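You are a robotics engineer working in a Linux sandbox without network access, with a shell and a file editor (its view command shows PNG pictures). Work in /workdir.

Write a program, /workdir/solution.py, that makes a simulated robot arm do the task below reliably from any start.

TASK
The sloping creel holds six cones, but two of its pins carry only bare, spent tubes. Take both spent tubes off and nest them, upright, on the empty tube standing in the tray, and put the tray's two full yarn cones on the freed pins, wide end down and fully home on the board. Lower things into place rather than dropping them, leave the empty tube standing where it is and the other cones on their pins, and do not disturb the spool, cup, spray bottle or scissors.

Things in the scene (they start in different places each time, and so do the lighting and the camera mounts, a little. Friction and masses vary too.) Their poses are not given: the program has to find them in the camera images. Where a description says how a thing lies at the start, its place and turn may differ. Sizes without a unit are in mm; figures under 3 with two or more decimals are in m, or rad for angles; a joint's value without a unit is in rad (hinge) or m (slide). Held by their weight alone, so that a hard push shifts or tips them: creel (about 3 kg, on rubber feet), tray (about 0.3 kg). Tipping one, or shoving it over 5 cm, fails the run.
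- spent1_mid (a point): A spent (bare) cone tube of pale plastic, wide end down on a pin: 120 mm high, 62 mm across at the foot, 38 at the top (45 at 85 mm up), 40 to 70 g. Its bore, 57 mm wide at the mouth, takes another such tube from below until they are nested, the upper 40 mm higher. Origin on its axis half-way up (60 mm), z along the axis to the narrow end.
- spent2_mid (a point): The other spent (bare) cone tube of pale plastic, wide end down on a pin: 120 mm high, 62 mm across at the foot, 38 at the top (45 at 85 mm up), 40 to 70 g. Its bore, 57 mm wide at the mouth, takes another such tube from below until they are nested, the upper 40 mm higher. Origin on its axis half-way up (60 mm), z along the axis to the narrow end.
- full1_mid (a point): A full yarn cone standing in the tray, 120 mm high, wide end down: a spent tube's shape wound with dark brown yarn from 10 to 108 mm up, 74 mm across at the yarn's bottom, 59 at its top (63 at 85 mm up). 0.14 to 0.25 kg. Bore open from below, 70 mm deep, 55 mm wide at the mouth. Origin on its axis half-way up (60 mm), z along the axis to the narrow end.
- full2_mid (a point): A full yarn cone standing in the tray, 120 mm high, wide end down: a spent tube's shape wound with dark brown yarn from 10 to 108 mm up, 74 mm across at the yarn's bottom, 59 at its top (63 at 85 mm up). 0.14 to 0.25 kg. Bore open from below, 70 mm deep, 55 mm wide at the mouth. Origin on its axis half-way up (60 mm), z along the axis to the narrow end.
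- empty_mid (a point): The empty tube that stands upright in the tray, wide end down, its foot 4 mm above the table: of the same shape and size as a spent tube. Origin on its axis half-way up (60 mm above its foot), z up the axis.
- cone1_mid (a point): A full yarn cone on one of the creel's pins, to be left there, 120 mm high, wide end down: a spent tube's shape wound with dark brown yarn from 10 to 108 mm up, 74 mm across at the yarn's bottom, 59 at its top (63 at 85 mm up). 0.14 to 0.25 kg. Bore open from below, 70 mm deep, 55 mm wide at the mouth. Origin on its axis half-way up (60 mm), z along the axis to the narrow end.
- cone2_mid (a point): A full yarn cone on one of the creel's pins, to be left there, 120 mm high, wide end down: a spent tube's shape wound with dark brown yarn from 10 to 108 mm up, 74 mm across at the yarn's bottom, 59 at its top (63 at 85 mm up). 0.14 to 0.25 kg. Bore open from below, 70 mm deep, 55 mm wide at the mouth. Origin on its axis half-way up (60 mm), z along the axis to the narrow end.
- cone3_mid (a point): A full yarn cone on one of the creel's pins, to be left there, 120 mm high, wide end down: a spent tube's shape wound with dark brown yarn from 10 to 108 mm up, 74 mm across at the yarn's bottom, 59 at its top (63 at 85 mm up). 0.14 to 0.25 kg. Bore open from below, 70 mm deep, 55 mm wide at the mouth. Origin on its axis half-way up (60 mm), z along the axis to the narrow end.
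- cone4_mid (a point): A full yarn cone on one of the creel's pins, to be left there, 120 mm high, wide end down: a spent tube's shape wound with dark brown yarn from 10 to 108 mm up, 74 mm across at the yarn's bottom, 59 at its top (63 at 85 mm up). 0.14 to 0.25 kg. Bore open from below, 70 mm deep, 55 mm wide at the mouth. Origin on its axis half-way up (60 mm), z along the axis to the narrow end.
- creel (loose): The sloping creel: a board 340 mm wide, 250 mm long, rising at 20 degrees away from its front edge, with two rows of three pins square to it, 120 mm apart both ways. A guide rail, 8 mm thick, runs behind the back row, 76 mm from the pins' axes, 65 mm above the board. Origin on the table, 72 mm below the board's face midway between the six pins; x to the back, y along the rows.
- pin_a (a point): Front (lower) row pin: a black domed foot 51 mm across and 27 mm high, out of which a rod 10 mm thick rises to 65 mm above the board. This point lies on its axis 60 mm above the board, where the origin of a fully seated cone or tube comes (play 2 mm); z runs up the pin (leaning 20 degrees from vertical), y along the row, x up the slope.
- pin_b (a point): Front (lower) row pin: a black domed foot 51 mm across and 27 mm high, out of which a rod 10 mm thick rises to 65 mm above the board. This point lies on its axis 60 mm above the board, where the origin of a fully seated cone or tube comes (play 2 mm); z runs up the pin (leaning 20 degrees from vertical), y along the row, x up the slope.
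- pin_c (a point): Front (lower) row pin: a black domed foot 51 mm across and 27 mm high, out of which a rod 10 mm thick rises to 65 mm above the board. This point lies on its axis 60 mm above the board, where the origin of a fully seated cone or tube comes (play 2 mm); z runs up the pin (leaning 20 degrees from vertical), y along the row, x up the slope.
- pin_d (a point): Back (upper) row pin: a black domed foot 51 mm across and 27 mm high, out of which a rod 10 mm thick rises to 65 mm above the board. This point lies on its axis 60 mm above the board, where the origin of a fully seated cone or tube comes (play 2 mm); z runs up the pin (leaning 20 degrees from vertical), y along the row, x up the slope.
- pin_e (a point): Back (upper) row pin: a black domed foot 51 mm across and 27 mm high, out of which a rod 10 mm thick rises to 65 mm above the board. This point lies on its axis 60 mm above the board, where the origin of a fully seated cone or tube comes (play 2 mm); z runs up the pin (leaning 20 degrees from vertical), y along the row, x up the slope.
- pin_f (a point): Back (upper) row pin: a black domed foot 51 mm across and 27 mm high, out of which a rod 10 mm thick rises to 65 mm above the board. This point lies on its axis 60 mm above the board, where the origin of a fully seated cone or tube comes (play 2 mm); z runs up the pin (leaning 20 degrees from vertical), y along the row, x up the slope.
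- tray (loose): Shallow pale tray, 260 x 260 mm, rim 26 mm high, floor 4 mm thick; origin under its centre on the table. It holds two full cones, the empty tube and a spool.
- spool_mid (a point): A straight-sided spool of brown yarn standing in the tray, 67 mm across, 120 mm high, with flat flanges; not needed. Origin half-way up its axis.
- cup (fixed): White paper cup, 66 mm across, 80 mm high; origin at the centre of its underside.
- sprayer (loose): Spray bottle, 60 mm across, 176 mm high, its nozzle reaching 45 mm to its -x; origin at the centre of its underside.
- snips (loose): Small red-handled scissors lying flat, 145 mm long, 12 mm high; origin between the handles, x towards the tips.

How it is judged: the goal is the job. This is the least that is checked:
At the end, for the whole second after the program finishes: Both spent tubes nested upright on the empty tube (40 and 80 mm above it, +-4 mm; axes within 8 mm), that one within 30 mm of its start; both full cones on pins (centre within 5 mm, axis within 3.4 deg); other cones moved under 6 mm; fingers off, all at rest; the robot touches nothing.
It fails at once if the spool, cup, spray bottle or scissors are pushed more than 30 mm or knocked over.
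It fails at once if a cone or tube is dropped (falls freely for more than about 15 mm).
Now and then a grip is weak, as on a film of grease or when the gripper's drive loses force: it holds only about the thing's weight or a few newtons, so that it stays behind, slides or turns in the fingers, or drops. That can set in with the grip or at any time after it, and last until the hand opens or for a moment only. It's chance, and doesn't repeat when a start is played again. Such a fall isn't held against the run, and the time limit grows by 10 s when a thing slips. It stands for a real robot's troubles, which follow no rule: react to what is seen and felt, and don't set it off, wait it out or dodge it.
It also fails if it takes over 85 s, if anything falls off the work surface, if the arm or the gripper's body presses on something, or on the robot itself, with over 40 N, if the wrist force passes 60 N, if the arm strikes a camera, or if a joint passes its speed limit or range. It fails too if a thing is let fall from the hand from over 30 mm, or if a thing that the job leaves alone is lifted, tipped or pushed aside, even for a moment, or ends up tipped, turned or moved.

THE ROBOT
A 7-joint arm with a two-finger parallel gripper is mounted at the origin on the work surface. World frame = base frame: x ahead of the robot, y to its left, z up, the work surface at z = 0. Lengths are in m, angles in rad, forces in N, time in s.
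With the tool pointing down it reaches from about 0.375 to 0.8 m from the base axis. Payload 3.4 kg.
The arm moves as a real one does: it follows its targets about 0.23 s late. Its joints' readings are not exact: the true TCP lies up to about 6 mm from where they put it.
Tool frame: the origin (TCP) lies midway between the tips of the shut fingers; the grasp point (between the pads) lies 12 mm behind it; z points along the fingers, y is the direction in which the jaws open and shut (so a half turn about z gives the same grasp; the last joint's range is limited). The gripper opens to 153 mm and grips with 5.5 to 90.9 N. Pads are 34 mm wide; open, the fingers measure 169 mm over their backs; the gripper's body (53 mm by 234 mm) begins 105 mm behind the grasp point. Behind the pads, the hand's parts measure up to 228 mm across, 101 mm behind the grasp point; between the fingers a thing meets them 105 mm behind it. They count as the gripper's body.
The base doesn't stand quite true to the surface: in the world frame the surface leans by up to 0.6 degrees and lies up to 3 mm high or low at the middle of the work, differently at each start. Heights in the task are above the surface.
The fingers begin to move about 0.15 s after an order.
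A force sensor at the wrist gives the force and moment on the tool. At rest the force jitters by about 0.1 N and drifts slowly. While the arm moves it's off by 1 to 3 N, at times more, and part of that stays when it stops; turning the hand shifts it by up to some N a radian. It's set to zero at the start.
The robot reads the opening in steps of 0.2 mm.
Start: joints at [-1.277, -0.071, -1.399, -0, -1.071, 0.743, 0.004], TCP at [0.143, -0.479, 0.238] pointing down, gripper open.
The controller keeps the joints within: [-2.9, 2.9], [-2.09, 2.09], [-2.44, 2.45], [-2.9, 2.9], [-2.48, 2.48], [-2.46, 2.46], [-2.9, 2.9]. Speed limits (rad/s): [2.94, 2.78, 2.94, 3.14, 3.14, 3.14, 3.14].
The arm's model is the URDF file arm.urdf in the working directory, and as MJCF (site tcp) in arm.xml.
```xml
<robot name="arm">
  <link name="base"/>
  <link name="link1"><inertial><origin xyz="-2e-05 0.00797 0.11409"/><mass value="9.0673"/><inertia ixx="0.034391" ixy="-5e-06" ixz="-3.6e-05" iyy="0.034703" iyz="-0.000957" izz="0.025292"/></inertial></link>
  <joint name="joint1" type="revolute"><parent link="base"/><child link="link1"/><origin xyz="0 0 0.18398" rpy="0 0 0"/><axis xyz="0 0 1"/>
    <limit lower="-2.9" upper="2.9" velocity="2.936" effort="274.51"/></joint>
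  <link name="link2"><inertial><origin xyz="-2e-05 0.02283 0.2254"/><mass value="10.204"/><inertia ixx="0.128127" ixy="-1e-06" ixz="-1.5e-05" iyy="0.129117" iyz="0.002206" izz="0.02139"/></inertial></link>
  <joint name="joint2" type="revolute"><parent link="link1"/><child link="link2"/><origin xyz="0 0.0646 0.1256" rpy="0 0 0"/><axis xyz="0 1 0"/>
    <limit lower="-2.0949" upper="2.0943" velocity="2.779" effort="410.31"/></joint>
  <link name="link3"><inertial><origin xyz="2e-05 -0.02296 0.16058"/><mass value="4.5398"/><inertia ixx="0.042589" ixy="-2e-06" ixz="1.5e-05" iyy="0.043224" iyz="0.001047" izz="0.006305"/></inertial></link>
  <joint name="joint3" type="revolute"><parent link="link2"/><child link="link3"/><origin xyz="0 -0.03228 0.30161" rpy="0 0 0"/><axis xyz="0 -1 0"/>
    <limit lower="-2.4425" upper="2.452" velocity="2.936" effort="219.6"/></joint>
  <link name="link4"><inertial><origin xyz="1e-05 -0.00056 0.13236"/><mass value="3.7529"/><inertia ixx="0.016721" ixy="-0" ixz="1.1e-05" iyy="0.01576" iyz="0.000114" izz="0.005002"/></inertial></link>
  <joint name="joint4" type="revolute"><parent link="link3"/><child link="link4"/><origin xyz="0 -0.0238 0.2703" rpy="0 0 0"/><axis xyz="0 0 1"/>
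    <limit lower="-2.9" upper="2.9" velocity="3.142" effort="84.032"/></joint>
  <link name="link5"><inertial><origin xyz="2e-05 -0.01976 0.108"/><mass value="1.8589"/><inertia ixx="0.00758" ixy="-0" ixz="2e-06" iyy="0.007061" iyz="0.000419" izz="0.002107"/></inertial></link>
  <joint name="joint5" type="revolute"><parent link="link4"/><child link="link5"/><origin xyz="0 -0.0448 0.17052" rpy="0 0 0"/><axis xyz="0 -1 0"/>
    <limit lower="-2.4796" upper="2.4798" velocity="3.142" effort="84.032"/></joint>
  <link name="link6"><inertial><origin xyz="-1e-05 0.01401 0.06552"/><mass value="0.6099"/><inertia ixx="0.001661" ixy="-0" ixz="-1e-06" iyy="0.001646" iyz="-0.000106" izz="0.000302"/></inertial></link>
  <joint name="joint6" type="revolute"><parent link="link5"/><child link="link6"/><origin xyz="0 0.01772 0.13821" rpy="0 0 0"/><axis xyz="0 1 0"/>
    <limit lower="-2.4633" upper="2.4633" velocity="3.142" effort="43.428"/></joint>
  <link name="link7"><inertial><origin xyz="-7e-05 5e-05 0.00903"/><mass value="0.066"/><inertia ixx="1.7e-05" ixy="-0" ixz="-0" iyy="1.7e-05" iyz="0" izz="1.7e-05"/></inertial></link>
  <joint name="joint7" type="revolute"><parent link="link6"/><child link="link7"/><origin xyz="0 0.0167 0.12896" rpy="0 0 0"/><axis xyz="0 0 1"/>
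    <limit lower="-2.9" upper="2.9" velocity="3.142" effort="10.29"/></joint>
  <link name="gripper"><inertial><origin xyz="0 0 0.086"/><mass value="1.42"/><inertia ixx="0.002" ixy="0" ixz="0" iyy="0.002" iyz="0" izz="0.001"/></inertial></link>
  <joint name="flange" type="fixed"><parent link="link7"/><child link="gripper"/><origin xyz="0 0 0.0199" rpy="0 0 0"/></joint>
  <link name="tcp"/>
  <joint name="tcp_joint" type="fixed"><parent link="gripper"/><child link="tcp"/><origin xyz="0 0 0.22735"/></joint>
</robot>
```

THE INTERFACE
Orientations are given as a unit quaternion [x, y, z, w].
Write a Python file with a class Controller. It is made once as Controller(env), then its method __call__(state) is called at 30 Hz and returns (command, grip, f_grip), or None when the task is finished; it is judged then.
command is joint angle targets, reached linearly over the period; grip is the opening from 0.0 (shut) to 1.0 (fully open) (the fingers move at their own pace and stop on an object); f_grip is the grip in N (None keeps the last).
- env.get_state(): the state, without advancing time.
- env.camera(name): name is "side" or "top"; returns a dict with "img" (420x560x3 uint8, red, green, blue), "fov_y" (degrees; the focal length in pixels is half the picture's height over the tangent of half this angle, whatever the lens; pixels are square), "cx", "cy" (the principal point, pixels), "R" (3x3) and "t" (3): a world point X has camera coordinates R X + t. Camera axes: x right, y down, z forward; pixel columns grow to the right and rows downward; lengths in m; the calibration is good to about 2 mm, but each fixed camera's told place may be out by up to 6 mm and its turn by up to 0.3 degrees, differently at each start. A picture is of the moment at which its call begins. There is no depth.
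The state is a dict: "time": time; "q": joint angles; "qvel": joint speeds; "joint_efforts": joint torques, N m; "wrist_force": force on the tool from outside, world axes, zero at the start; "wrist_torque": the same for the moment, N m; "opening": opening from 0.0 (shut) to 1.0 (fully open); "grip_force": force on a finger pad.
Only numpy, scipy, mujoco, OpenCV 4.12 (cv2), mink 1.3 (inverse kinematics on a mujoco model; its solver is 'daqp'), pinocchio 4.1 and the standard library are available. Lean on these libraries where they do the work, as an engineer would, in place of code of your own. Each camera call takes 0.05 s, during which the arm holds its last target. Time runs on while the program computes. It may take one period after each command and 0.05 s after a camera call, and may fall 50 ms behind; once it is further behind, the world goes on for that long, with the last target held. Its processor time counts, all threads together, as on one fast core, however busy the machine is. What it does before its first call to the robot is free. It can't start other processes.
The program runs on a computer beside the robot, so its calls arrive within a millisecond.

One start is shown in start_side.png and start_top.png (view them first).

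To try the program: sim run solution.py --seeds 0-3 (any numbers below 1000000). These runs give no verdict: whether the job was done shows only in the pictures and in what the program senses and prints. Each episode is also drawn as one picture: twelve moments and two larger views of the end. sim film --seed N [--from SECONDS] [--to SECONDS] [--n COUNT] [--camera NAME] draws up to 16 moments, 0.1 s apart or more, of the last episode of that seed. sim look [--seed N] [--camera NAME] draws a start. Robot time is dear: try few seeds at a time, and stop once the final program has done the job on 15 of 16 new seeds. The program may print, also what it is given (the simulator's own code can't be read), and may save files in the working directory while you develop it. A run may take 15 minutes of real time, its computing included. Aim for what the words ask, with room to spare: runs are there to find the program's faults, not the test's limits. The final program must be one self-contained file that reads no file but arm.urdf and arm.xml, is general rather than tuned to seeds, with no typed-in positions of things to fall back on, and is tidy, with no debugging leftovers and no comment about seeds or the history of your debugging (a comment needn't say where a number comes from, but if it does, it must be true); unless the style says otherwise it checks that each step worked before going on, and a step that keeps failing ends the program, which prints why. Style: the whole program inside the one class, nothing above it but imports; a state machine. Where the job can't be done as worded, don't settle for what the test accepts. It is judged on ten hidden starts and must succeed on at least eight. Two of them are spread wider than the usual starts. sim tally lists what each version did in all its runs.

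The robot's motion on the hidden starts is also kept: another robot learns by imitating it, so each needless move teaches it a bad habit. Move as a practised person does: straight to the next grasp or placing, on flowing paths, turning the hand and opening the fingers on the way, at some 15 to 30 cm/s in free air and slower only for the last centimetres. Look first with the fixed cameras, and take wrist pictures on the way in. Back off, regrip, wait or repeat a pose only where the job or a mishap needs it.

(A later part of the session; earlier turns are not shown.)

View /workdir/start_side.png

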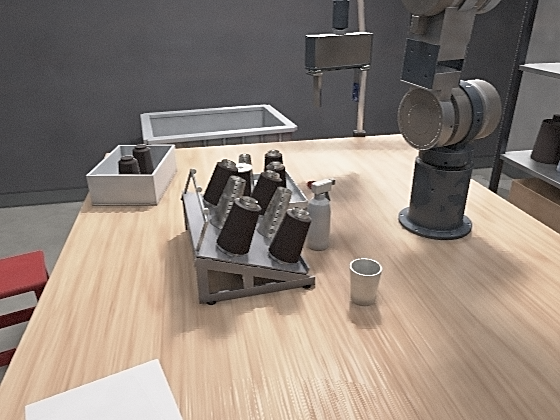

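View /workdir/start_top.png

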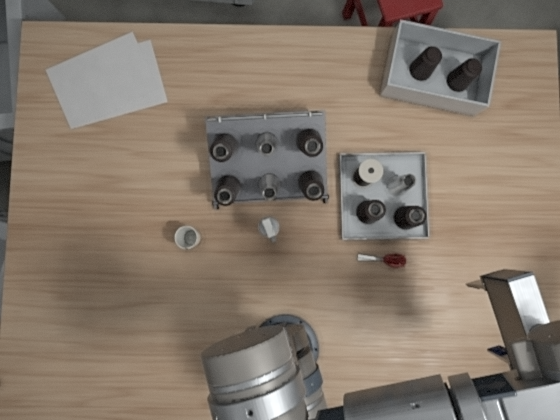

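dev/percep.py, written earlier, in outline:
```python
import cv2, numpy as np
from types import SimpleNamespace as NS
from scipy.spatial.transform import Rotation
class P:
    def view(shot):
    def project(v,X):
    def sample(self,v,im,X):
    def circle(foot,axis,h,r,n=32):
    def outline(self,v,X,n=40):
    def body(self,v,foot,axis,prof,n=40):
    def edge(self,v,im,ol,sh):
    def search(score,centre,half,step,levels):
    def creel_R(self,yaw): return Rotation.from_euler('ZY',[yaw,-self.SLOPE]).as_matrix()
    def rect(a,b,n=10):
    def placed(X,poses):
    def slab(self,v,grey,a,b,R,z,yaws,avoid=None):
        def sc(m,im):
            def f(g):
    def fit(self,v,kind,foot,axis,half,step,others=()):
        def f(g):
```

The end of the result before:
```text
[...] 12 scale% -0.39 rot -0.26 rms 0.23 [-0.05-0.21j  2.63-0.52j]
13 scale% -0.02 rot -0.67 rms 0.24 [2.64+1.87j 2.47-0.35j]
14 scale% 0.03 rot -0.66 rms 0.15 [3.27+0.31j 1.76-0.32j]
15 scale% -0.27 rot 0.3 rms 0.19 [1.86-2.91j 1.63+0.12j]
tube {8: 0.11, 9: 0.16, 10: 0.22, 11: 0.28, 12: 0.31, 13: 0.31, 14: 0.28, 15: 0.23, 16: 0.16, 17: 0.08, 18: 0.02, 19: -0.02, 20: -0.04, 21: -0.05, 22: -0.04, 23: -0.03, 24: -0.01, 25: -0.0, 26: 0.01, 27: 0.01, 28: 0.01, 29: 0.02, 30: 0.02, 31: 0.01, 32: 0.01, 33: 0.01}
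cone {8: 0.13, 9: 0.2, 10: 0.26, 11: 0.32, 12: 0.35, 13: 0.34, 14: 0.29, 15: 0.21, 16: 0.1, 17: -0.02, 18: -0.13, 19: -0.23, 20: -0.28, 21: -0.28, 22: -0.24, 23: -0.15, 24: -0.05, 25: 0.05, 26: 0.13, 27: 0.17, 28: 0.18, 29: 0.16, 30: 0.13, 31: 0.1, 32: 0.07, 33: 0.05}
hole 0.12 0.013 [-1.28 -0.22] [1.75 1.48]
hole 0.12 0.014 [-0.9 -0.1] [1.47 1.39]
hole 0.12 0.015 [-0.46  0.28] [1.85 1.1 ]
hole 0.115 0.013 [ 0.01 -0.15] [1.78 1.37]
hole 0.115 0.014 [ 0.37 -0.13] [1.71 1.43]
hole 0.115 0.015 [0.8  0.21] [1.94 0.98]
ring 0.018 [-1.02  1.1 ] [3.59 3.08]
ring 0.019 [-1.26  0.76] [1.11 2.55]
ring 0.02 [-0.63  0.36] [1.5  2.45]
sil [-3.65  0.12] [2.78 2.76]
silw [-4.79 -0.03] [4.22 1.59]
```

```bash
cd /workdir/dev; cat > probe.py <<'E'
import sys; sys.path.insert(0,'/workdir/dev')
from percep import *
import mujoco, mink, pickle
class Controller(P):
    def __init__(s,env):
        s.env=env; s.m=mujoco.MjModel.from_xml_path('/workdir/arm.xml'); s.cfg=mink.Configuration(s.m)
        s.ft=mink.FrameTask('tcp','site',1,.3,lm_damping=0); s.pt=mink.PostureTask(s.m,[0,0,0,.01,.003,.003,0]); s.g=None; s.log=[]; s.pics=[]
    def rot(s,p):
        c,n=np.cos(p[5]),np.sin(p[5])
        return Rotation.from_rotvec([p[3],p[4],0]).as_matrix()@np.array([[-n,c,0],[c,n,0],[0,0,-1]])
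    def ik(s,p):
        s.ft.set_target(mink.SE3.from_rotation_and_translation(mink.SO3.from_matrix(s.rot(p)),p[:3]))
        for _ in range(2): s.cfg.integrate_inplace(mink.solve_ik(s.cfg,[s.ft,s.pt],1.,'daqp',1e-6),1.)
        return s.cfg.q.copy()
    def go(s,p,T,g,pic=True):
        a=s.p.copy(); n=int(T*30); g0=s.gr
        for k in range(1,n+1):
            u=k/n; u=u*u*(3-2*u); s.p=a+(p-a)*u; s.gr=g; yield s.ik(s.p),g,10.
        if pic:
            for k in range(18): yield s.ik(s.p),g,10.
            s.pics.append((s.env.get_state(),s.env.camera('top'),s.env.camera('side')))
    def run(s):
        top=s.env.camera('top'); s.pics.append((s.st,top,s.env.camera('side')))
        sv=s.survey(s.view(top)); s.cfg.update(np.array(s.st['q'])); s.pt.set_target(np.array(s.st['q']))
        T=s.cfg.get_transform_frame_to_world('tcp','site'); R=T.rotation().as_matrix()
        s.p=np.r_[T.translation(),0,0,np.arctan2(R[1,1],R[0,1])]; s.gr=1
        yield from s.go(np.r_[.38,-.35,.28,0,0,0],1.5,.62)
        ax=sv.R[:,2]; tl=np.cross(s.UP,ax); tl=tl/np.linalg.norm(tl)*s.SLOPE
        f=sv.fits[max(sv.sp)][0]
        yield from s.go(np.r_[f+.2*ax,tl[:2],0],2.5,.62)
        yield from s.go(np.r_[f+.083*ax,tl[:2],0],1.2,.62)
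        yield from s.go(s.p,.8,0.)
        yield from s.go(np.r_[f+.25*ax,tl[:2],0],1.5,0)
        e=sv.items[3][1]
        yield from s.go(np.r_[e+[0,0,.32],0,0,0],2.5,0)
        yield from s.go(np.r_[e+[0,0,.22],0,0,0],1,0)
    def __call__(s,st):
        s.st=st
        if s.g is None: s.g=s.run()
        r=next(s.g,None)
        if r is None:
            pickle.dump((s.log,s.pics),open('/workdir/data/probe_%.4f.pkl'%s.pics[0][1]['t'][1],'wb')); return None
        s.log.append((st,r,s.p.copy())); return r
E
cd ..; sim run dev/probe.py --seeds 0-1; ls data/probe*; python3 - <<'E'
import pickle,glob,cv2,numpy as np
for k,f in enumerate(sorted(glob.glob('data/probe*'))):
    log,pics=pickle.load(open(f,'rb'))
    ims=[np.vstack([p[1]['img'],p[2]['img']])[:,:,::-1] for p in pics]
    cv2.imwrite(f'pics/p{k}.png',np.vstack([np.hstack(ims[:4]),np.hstack(ims[4:8])]))
E
```

View /workdir/pics/p0.png

View /workdir/pics/p1.png

```text
seed 0: ran (17.55 s, 0.25 s of it while the program computed)
  peaks (forces smoothed over 0.04 s; joint_speed as a share of its limit): {'wrist_N': 1.12, 'joint_speed': 0.28}
seed 1: ran (17.53 s, 0.23 s of it while the program computed)
  peaks (forces smoothed over 0.04 s; joint_speed as a share of its limit): {'wrist_N': 1.39, 'joint_speed': 0.3}
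seed 0 drawn, picture: /workdir/pics/film_18_0.png
seed 1 drawn, picture: /workdir/pics/film_18_1.png
2 run
data/probe_0.4416.pkl
data/probe_0.4455.pkl
```

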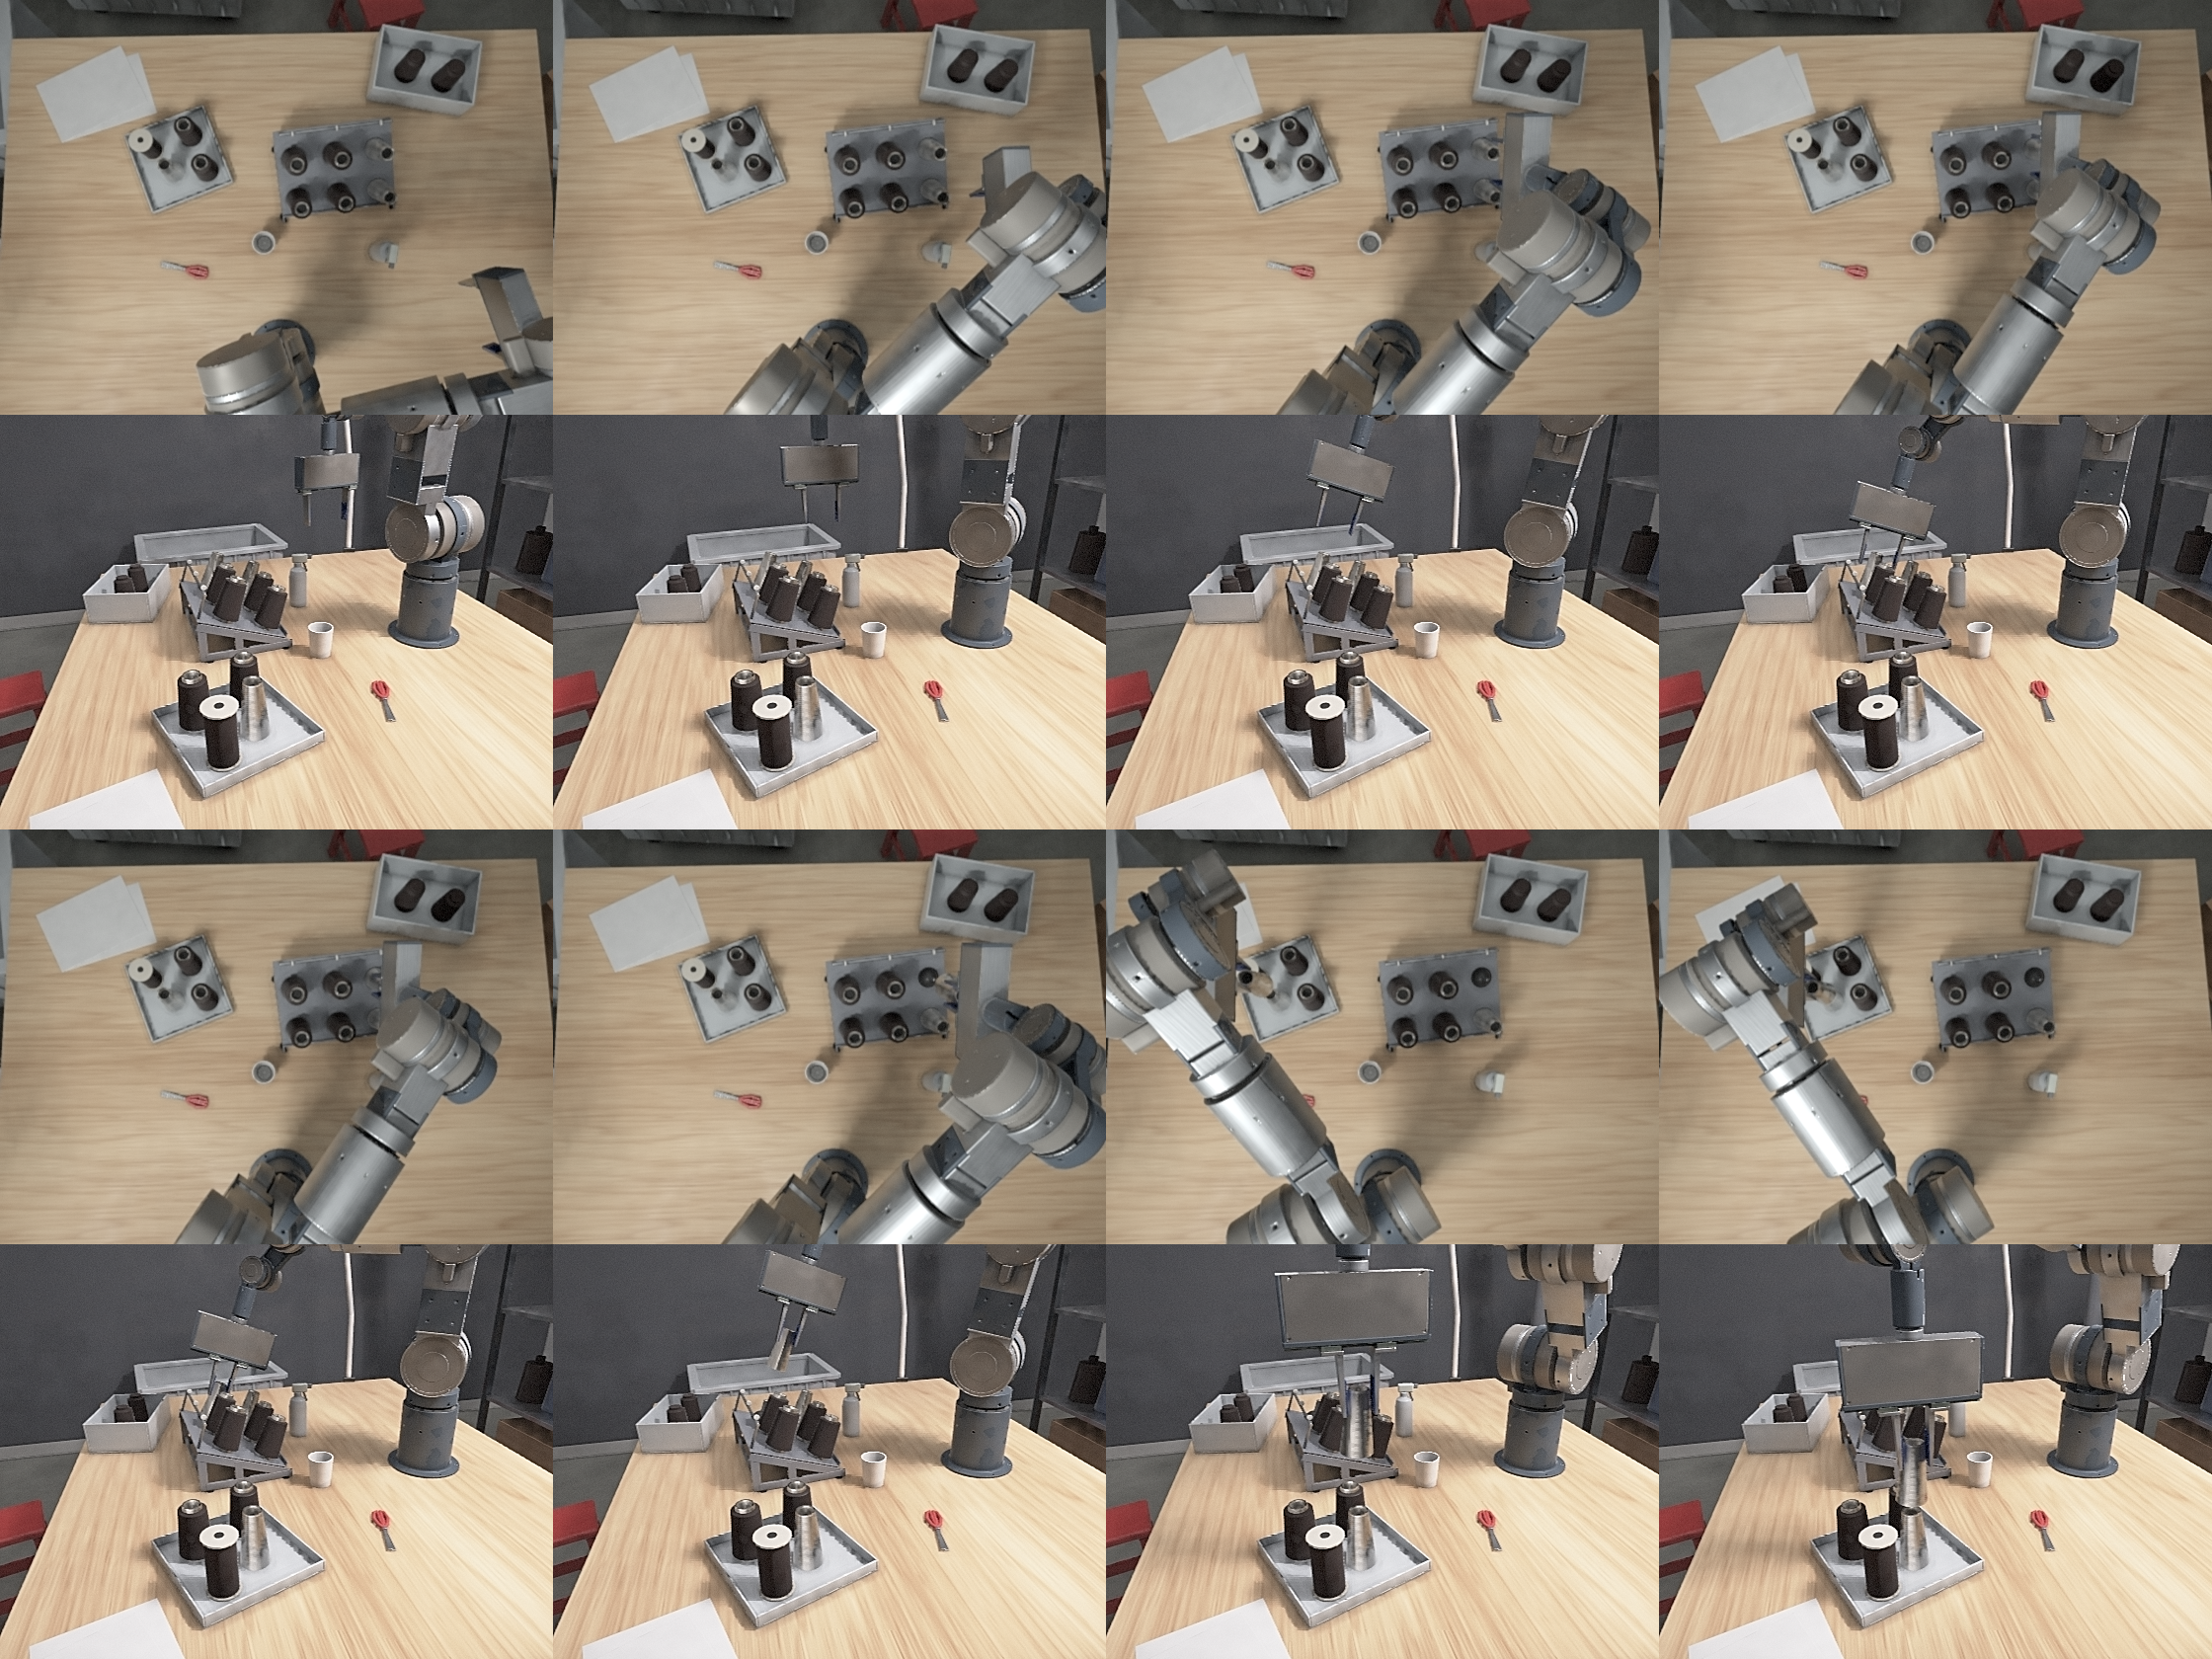

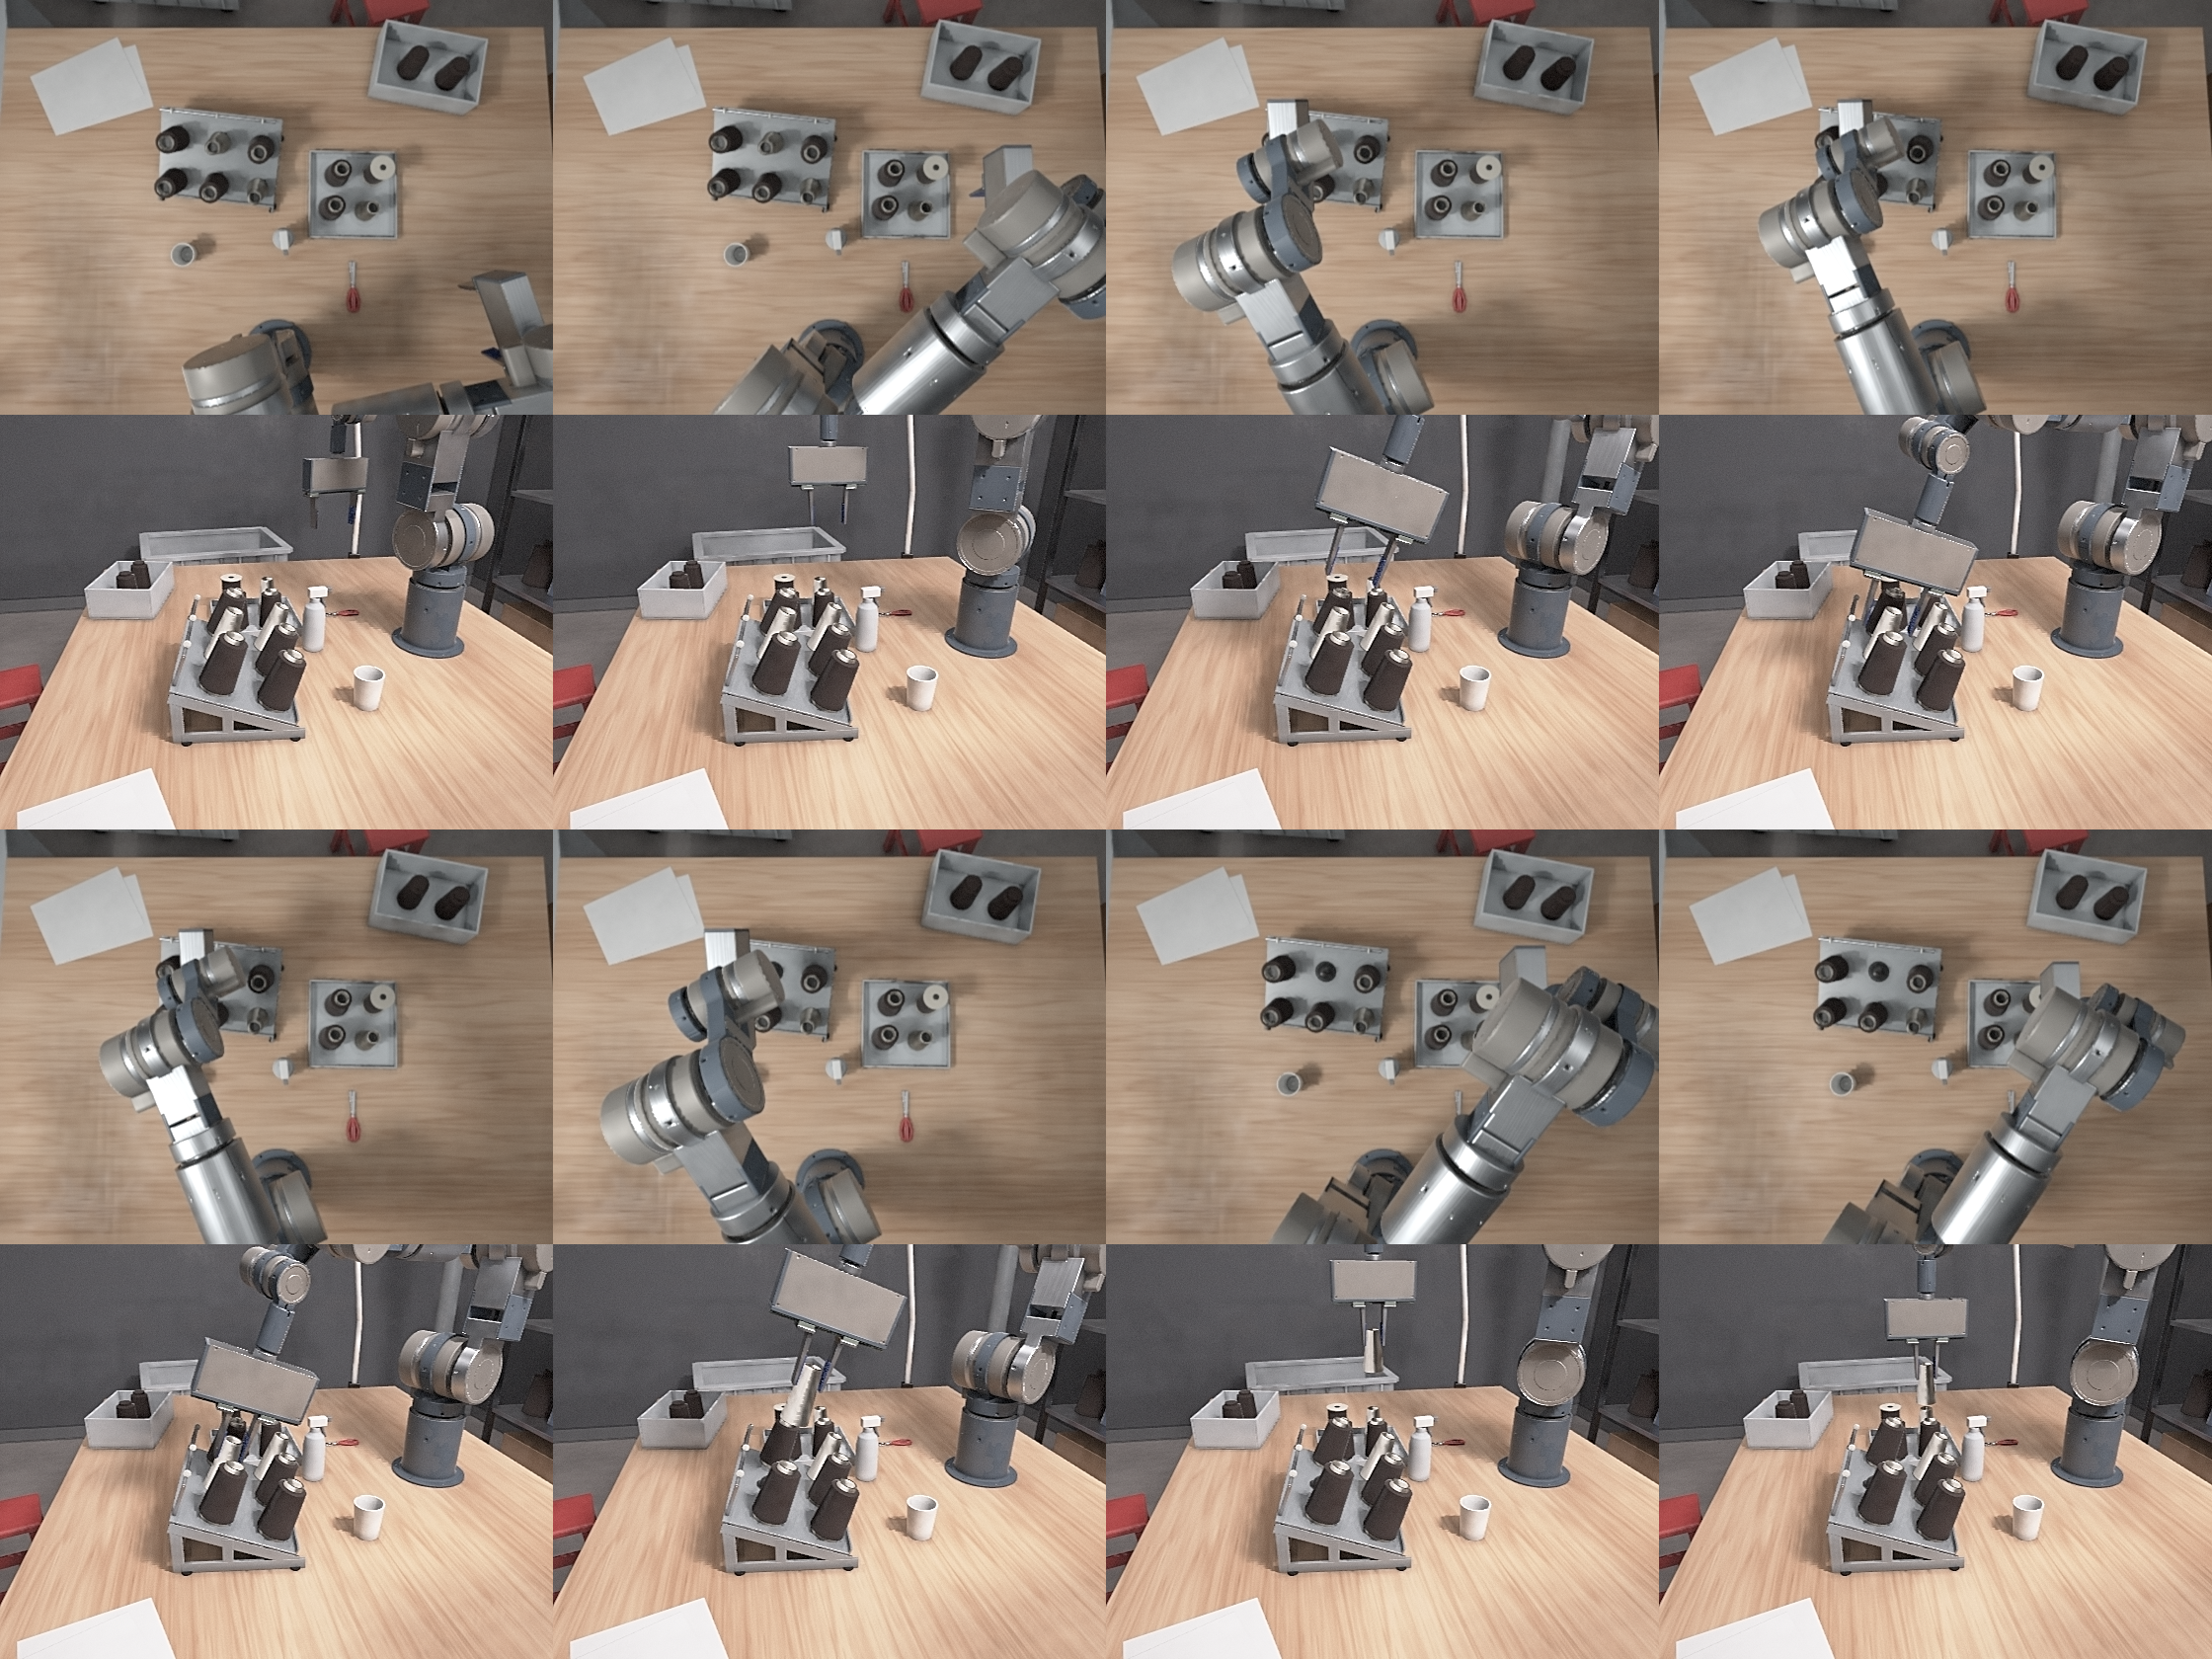

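```bash
cd /workdir/dev; cat > plot.py <<'E'
import cv2,numpy as np
def plot(t,panels,fn,W=1800,H=210,marks=()):
    out=[];C=[(0,0,220),(0,150,0),(220,0,0),(0,0,0),(200,0,200),(0,160,200)]
    for name,Y in panels:
        Y=np.asarray(Y,float).reshape(len(t),-1); im=np.full((H,W,3),255,np.uint8); lo,hi=np.nanmin(Y),np.nanmax(Y); hi+=1e-9
        X=lambda t_:(np.asarray(t_)-t[0])/(t[-1]-t[0])*(W-60)+55
        for s in range(int(t[0])+1,int(t[-1])+1): cv2.line(im,(int(X(s)),0),(int(X(s)),H),(230,)*3); cv2.putText(im,str(s),(int(X(s)),H-2),0,.35,(0,0,0))
        for s,l in marks: cv2.line(im,(int(X(s)),0),(int(X(s)),H),(170,210,250)); cv2.putText(im,l[:5],(int(X(s)),25+12*(hash(l)%3)),0,.35,(0,90,200))
        for y in np.linspace(lo,hi,5): yy=int(H-12-(y-lo)/(hi-lo)*(H-24)); cv2.line(im,(50,yy),(W,yy),(230,)*3); cv2.putText(im,f'{y:.2f}',(0,yy+4),0,.4,(0,0,0))
        for k in range(Y.shape[1]): cv2.polylines(im,[np.c_[X(t),H-12-(Y[:,k]-lo)/(hi-lo)*(H-24)].astype(np.int32)],False,C[k%6],1,cv2.LINE_AA)
        cv2.putText(im,name,(70,12),0,.5,(0,0,0)); out.append(im)
    cv2.imwrite(fn,np.vstack(out))
E
cat > an.py <<'E'
from percep import *; from plot import plot
import pickle,glob,mujoco
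np.set_printoptions(precision=3,suppress=True,linewidth=200)
m=mujoco.MjModel.from_xml_path('../arm.xml'); d=mujoco.MjData(m); p=P()
def fk(q): d.qpos[:]=q; mujoco.mj_kinematics(m,d); return d.site_xpos[0].copy(),d.site_xmat[0].reshape(3,3).copy()
tiles=[]
for k,f in enumerate(sorted(glob.glob('../data/probe*'))):
    log,pics=pickle.load(open(f,'rb'))
    t=np.array([l[0]['time'] for l in log]); G=lambda n:np.array([l[0][n] for l in log])
    X=np.array([fk(q)[0] for q in G('q')]); C=np.array([l[2][:3] for l in log])
    for lag in(.2,.23,.25,.27,.3):
        print(lag,np.abs(X-np.c_[[np.interp(t-lag,t,c) for c in C.T]].T).max(0)*1e3)
    E=X-np.c_[[np.interp(t-.26,t,c) for c in C.T]].T
    print('open',[round(float(s['opening'])*153,1) for s,_,_ in pics],[s['q'].round(2) for s,_,_ in pics][3::3])
    if k==0: plot(t,[('pos',X),('err mm vs 0.26 delay',E*1e3),('F',G('wrist_force')),('T',G('wrist_torque')),('open',G('opening')*153),('gf',G('grip_force'))],'../pics/pl.png')
    for j in(1,2,6):
        s,top,side=pics[j]; x,R=fk(s['q']); row=[]
        for c in(top,side):
            v=p.view(c); cn=np.array([[a*.0265,b*.117,z] for a in(-1,1) for b in(-1,1) for z in(-.117,-.215)])@R.T+x
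            uv=p.project(v,cn); cx,cy=np.round(uv.mean(0)).astype(int); Z=3
            im=cv2.resize(cv2.getRectSubPix(v.img[:,:,::-1].copy(),(181,181),(float(cx),float(cy))),None,fx=Z,fy=Z,interpolation=cv2.INTER_CUBIC)
            for u in uv: cv2.circle(im,tuple(np.round((u-[cx-90,cy-90]+.5)*Z-.5).astype(int)),2,(0,255,0),-1)
            row.append(im)
        tiles.append(np.hstack(row))
cv2.imwrite('../pics/h.png',np.hstack([np.vstack(tiles[:3]),np.vstack(tiles[3:])]))
E
python3 an.py
```

View /workdir/pics/pl.png

View /workdir/pics/h.png

```text
0.2 [10.822 16.976  6.692]
0.23 [4.355 6.631 2.855]
0.25 [3.277 3.83  2.793]
0.27 [6.592 9.542 5.186]
0.3 [13.204 19.931  9.366]
open [153.1, 94.9, 94.9, 94.9, 44.3, 44.3, 44.3, 44.3] [array([-0.63, -0.06, -1.59,  0.24, -0.86,  0.49,  0.92]), array([ 0.54,  0.48, -0.6 , -0.  , -1.17,  0.9 ,  2.11])]
0.2 [10.772 14.623  6.646]
0.23 [4.323 5.824 2.815]
0.25 [3.335 3.381 2.813]
0.27 [6.669 8.11  5.373]
0.3 [13.257 17.015  9.481]
open [153.1, 94.9, 94.9, 94.9, 46.4, 46.4, 46.4, 46.4] [array([ 0.41, -0.16, -1.7 , -0.18, -0.83,  0.47,  2.  ]), array([-0.56, -0.03, -1.18,  0.  , -1.15,  0.84,  1.01])]
```

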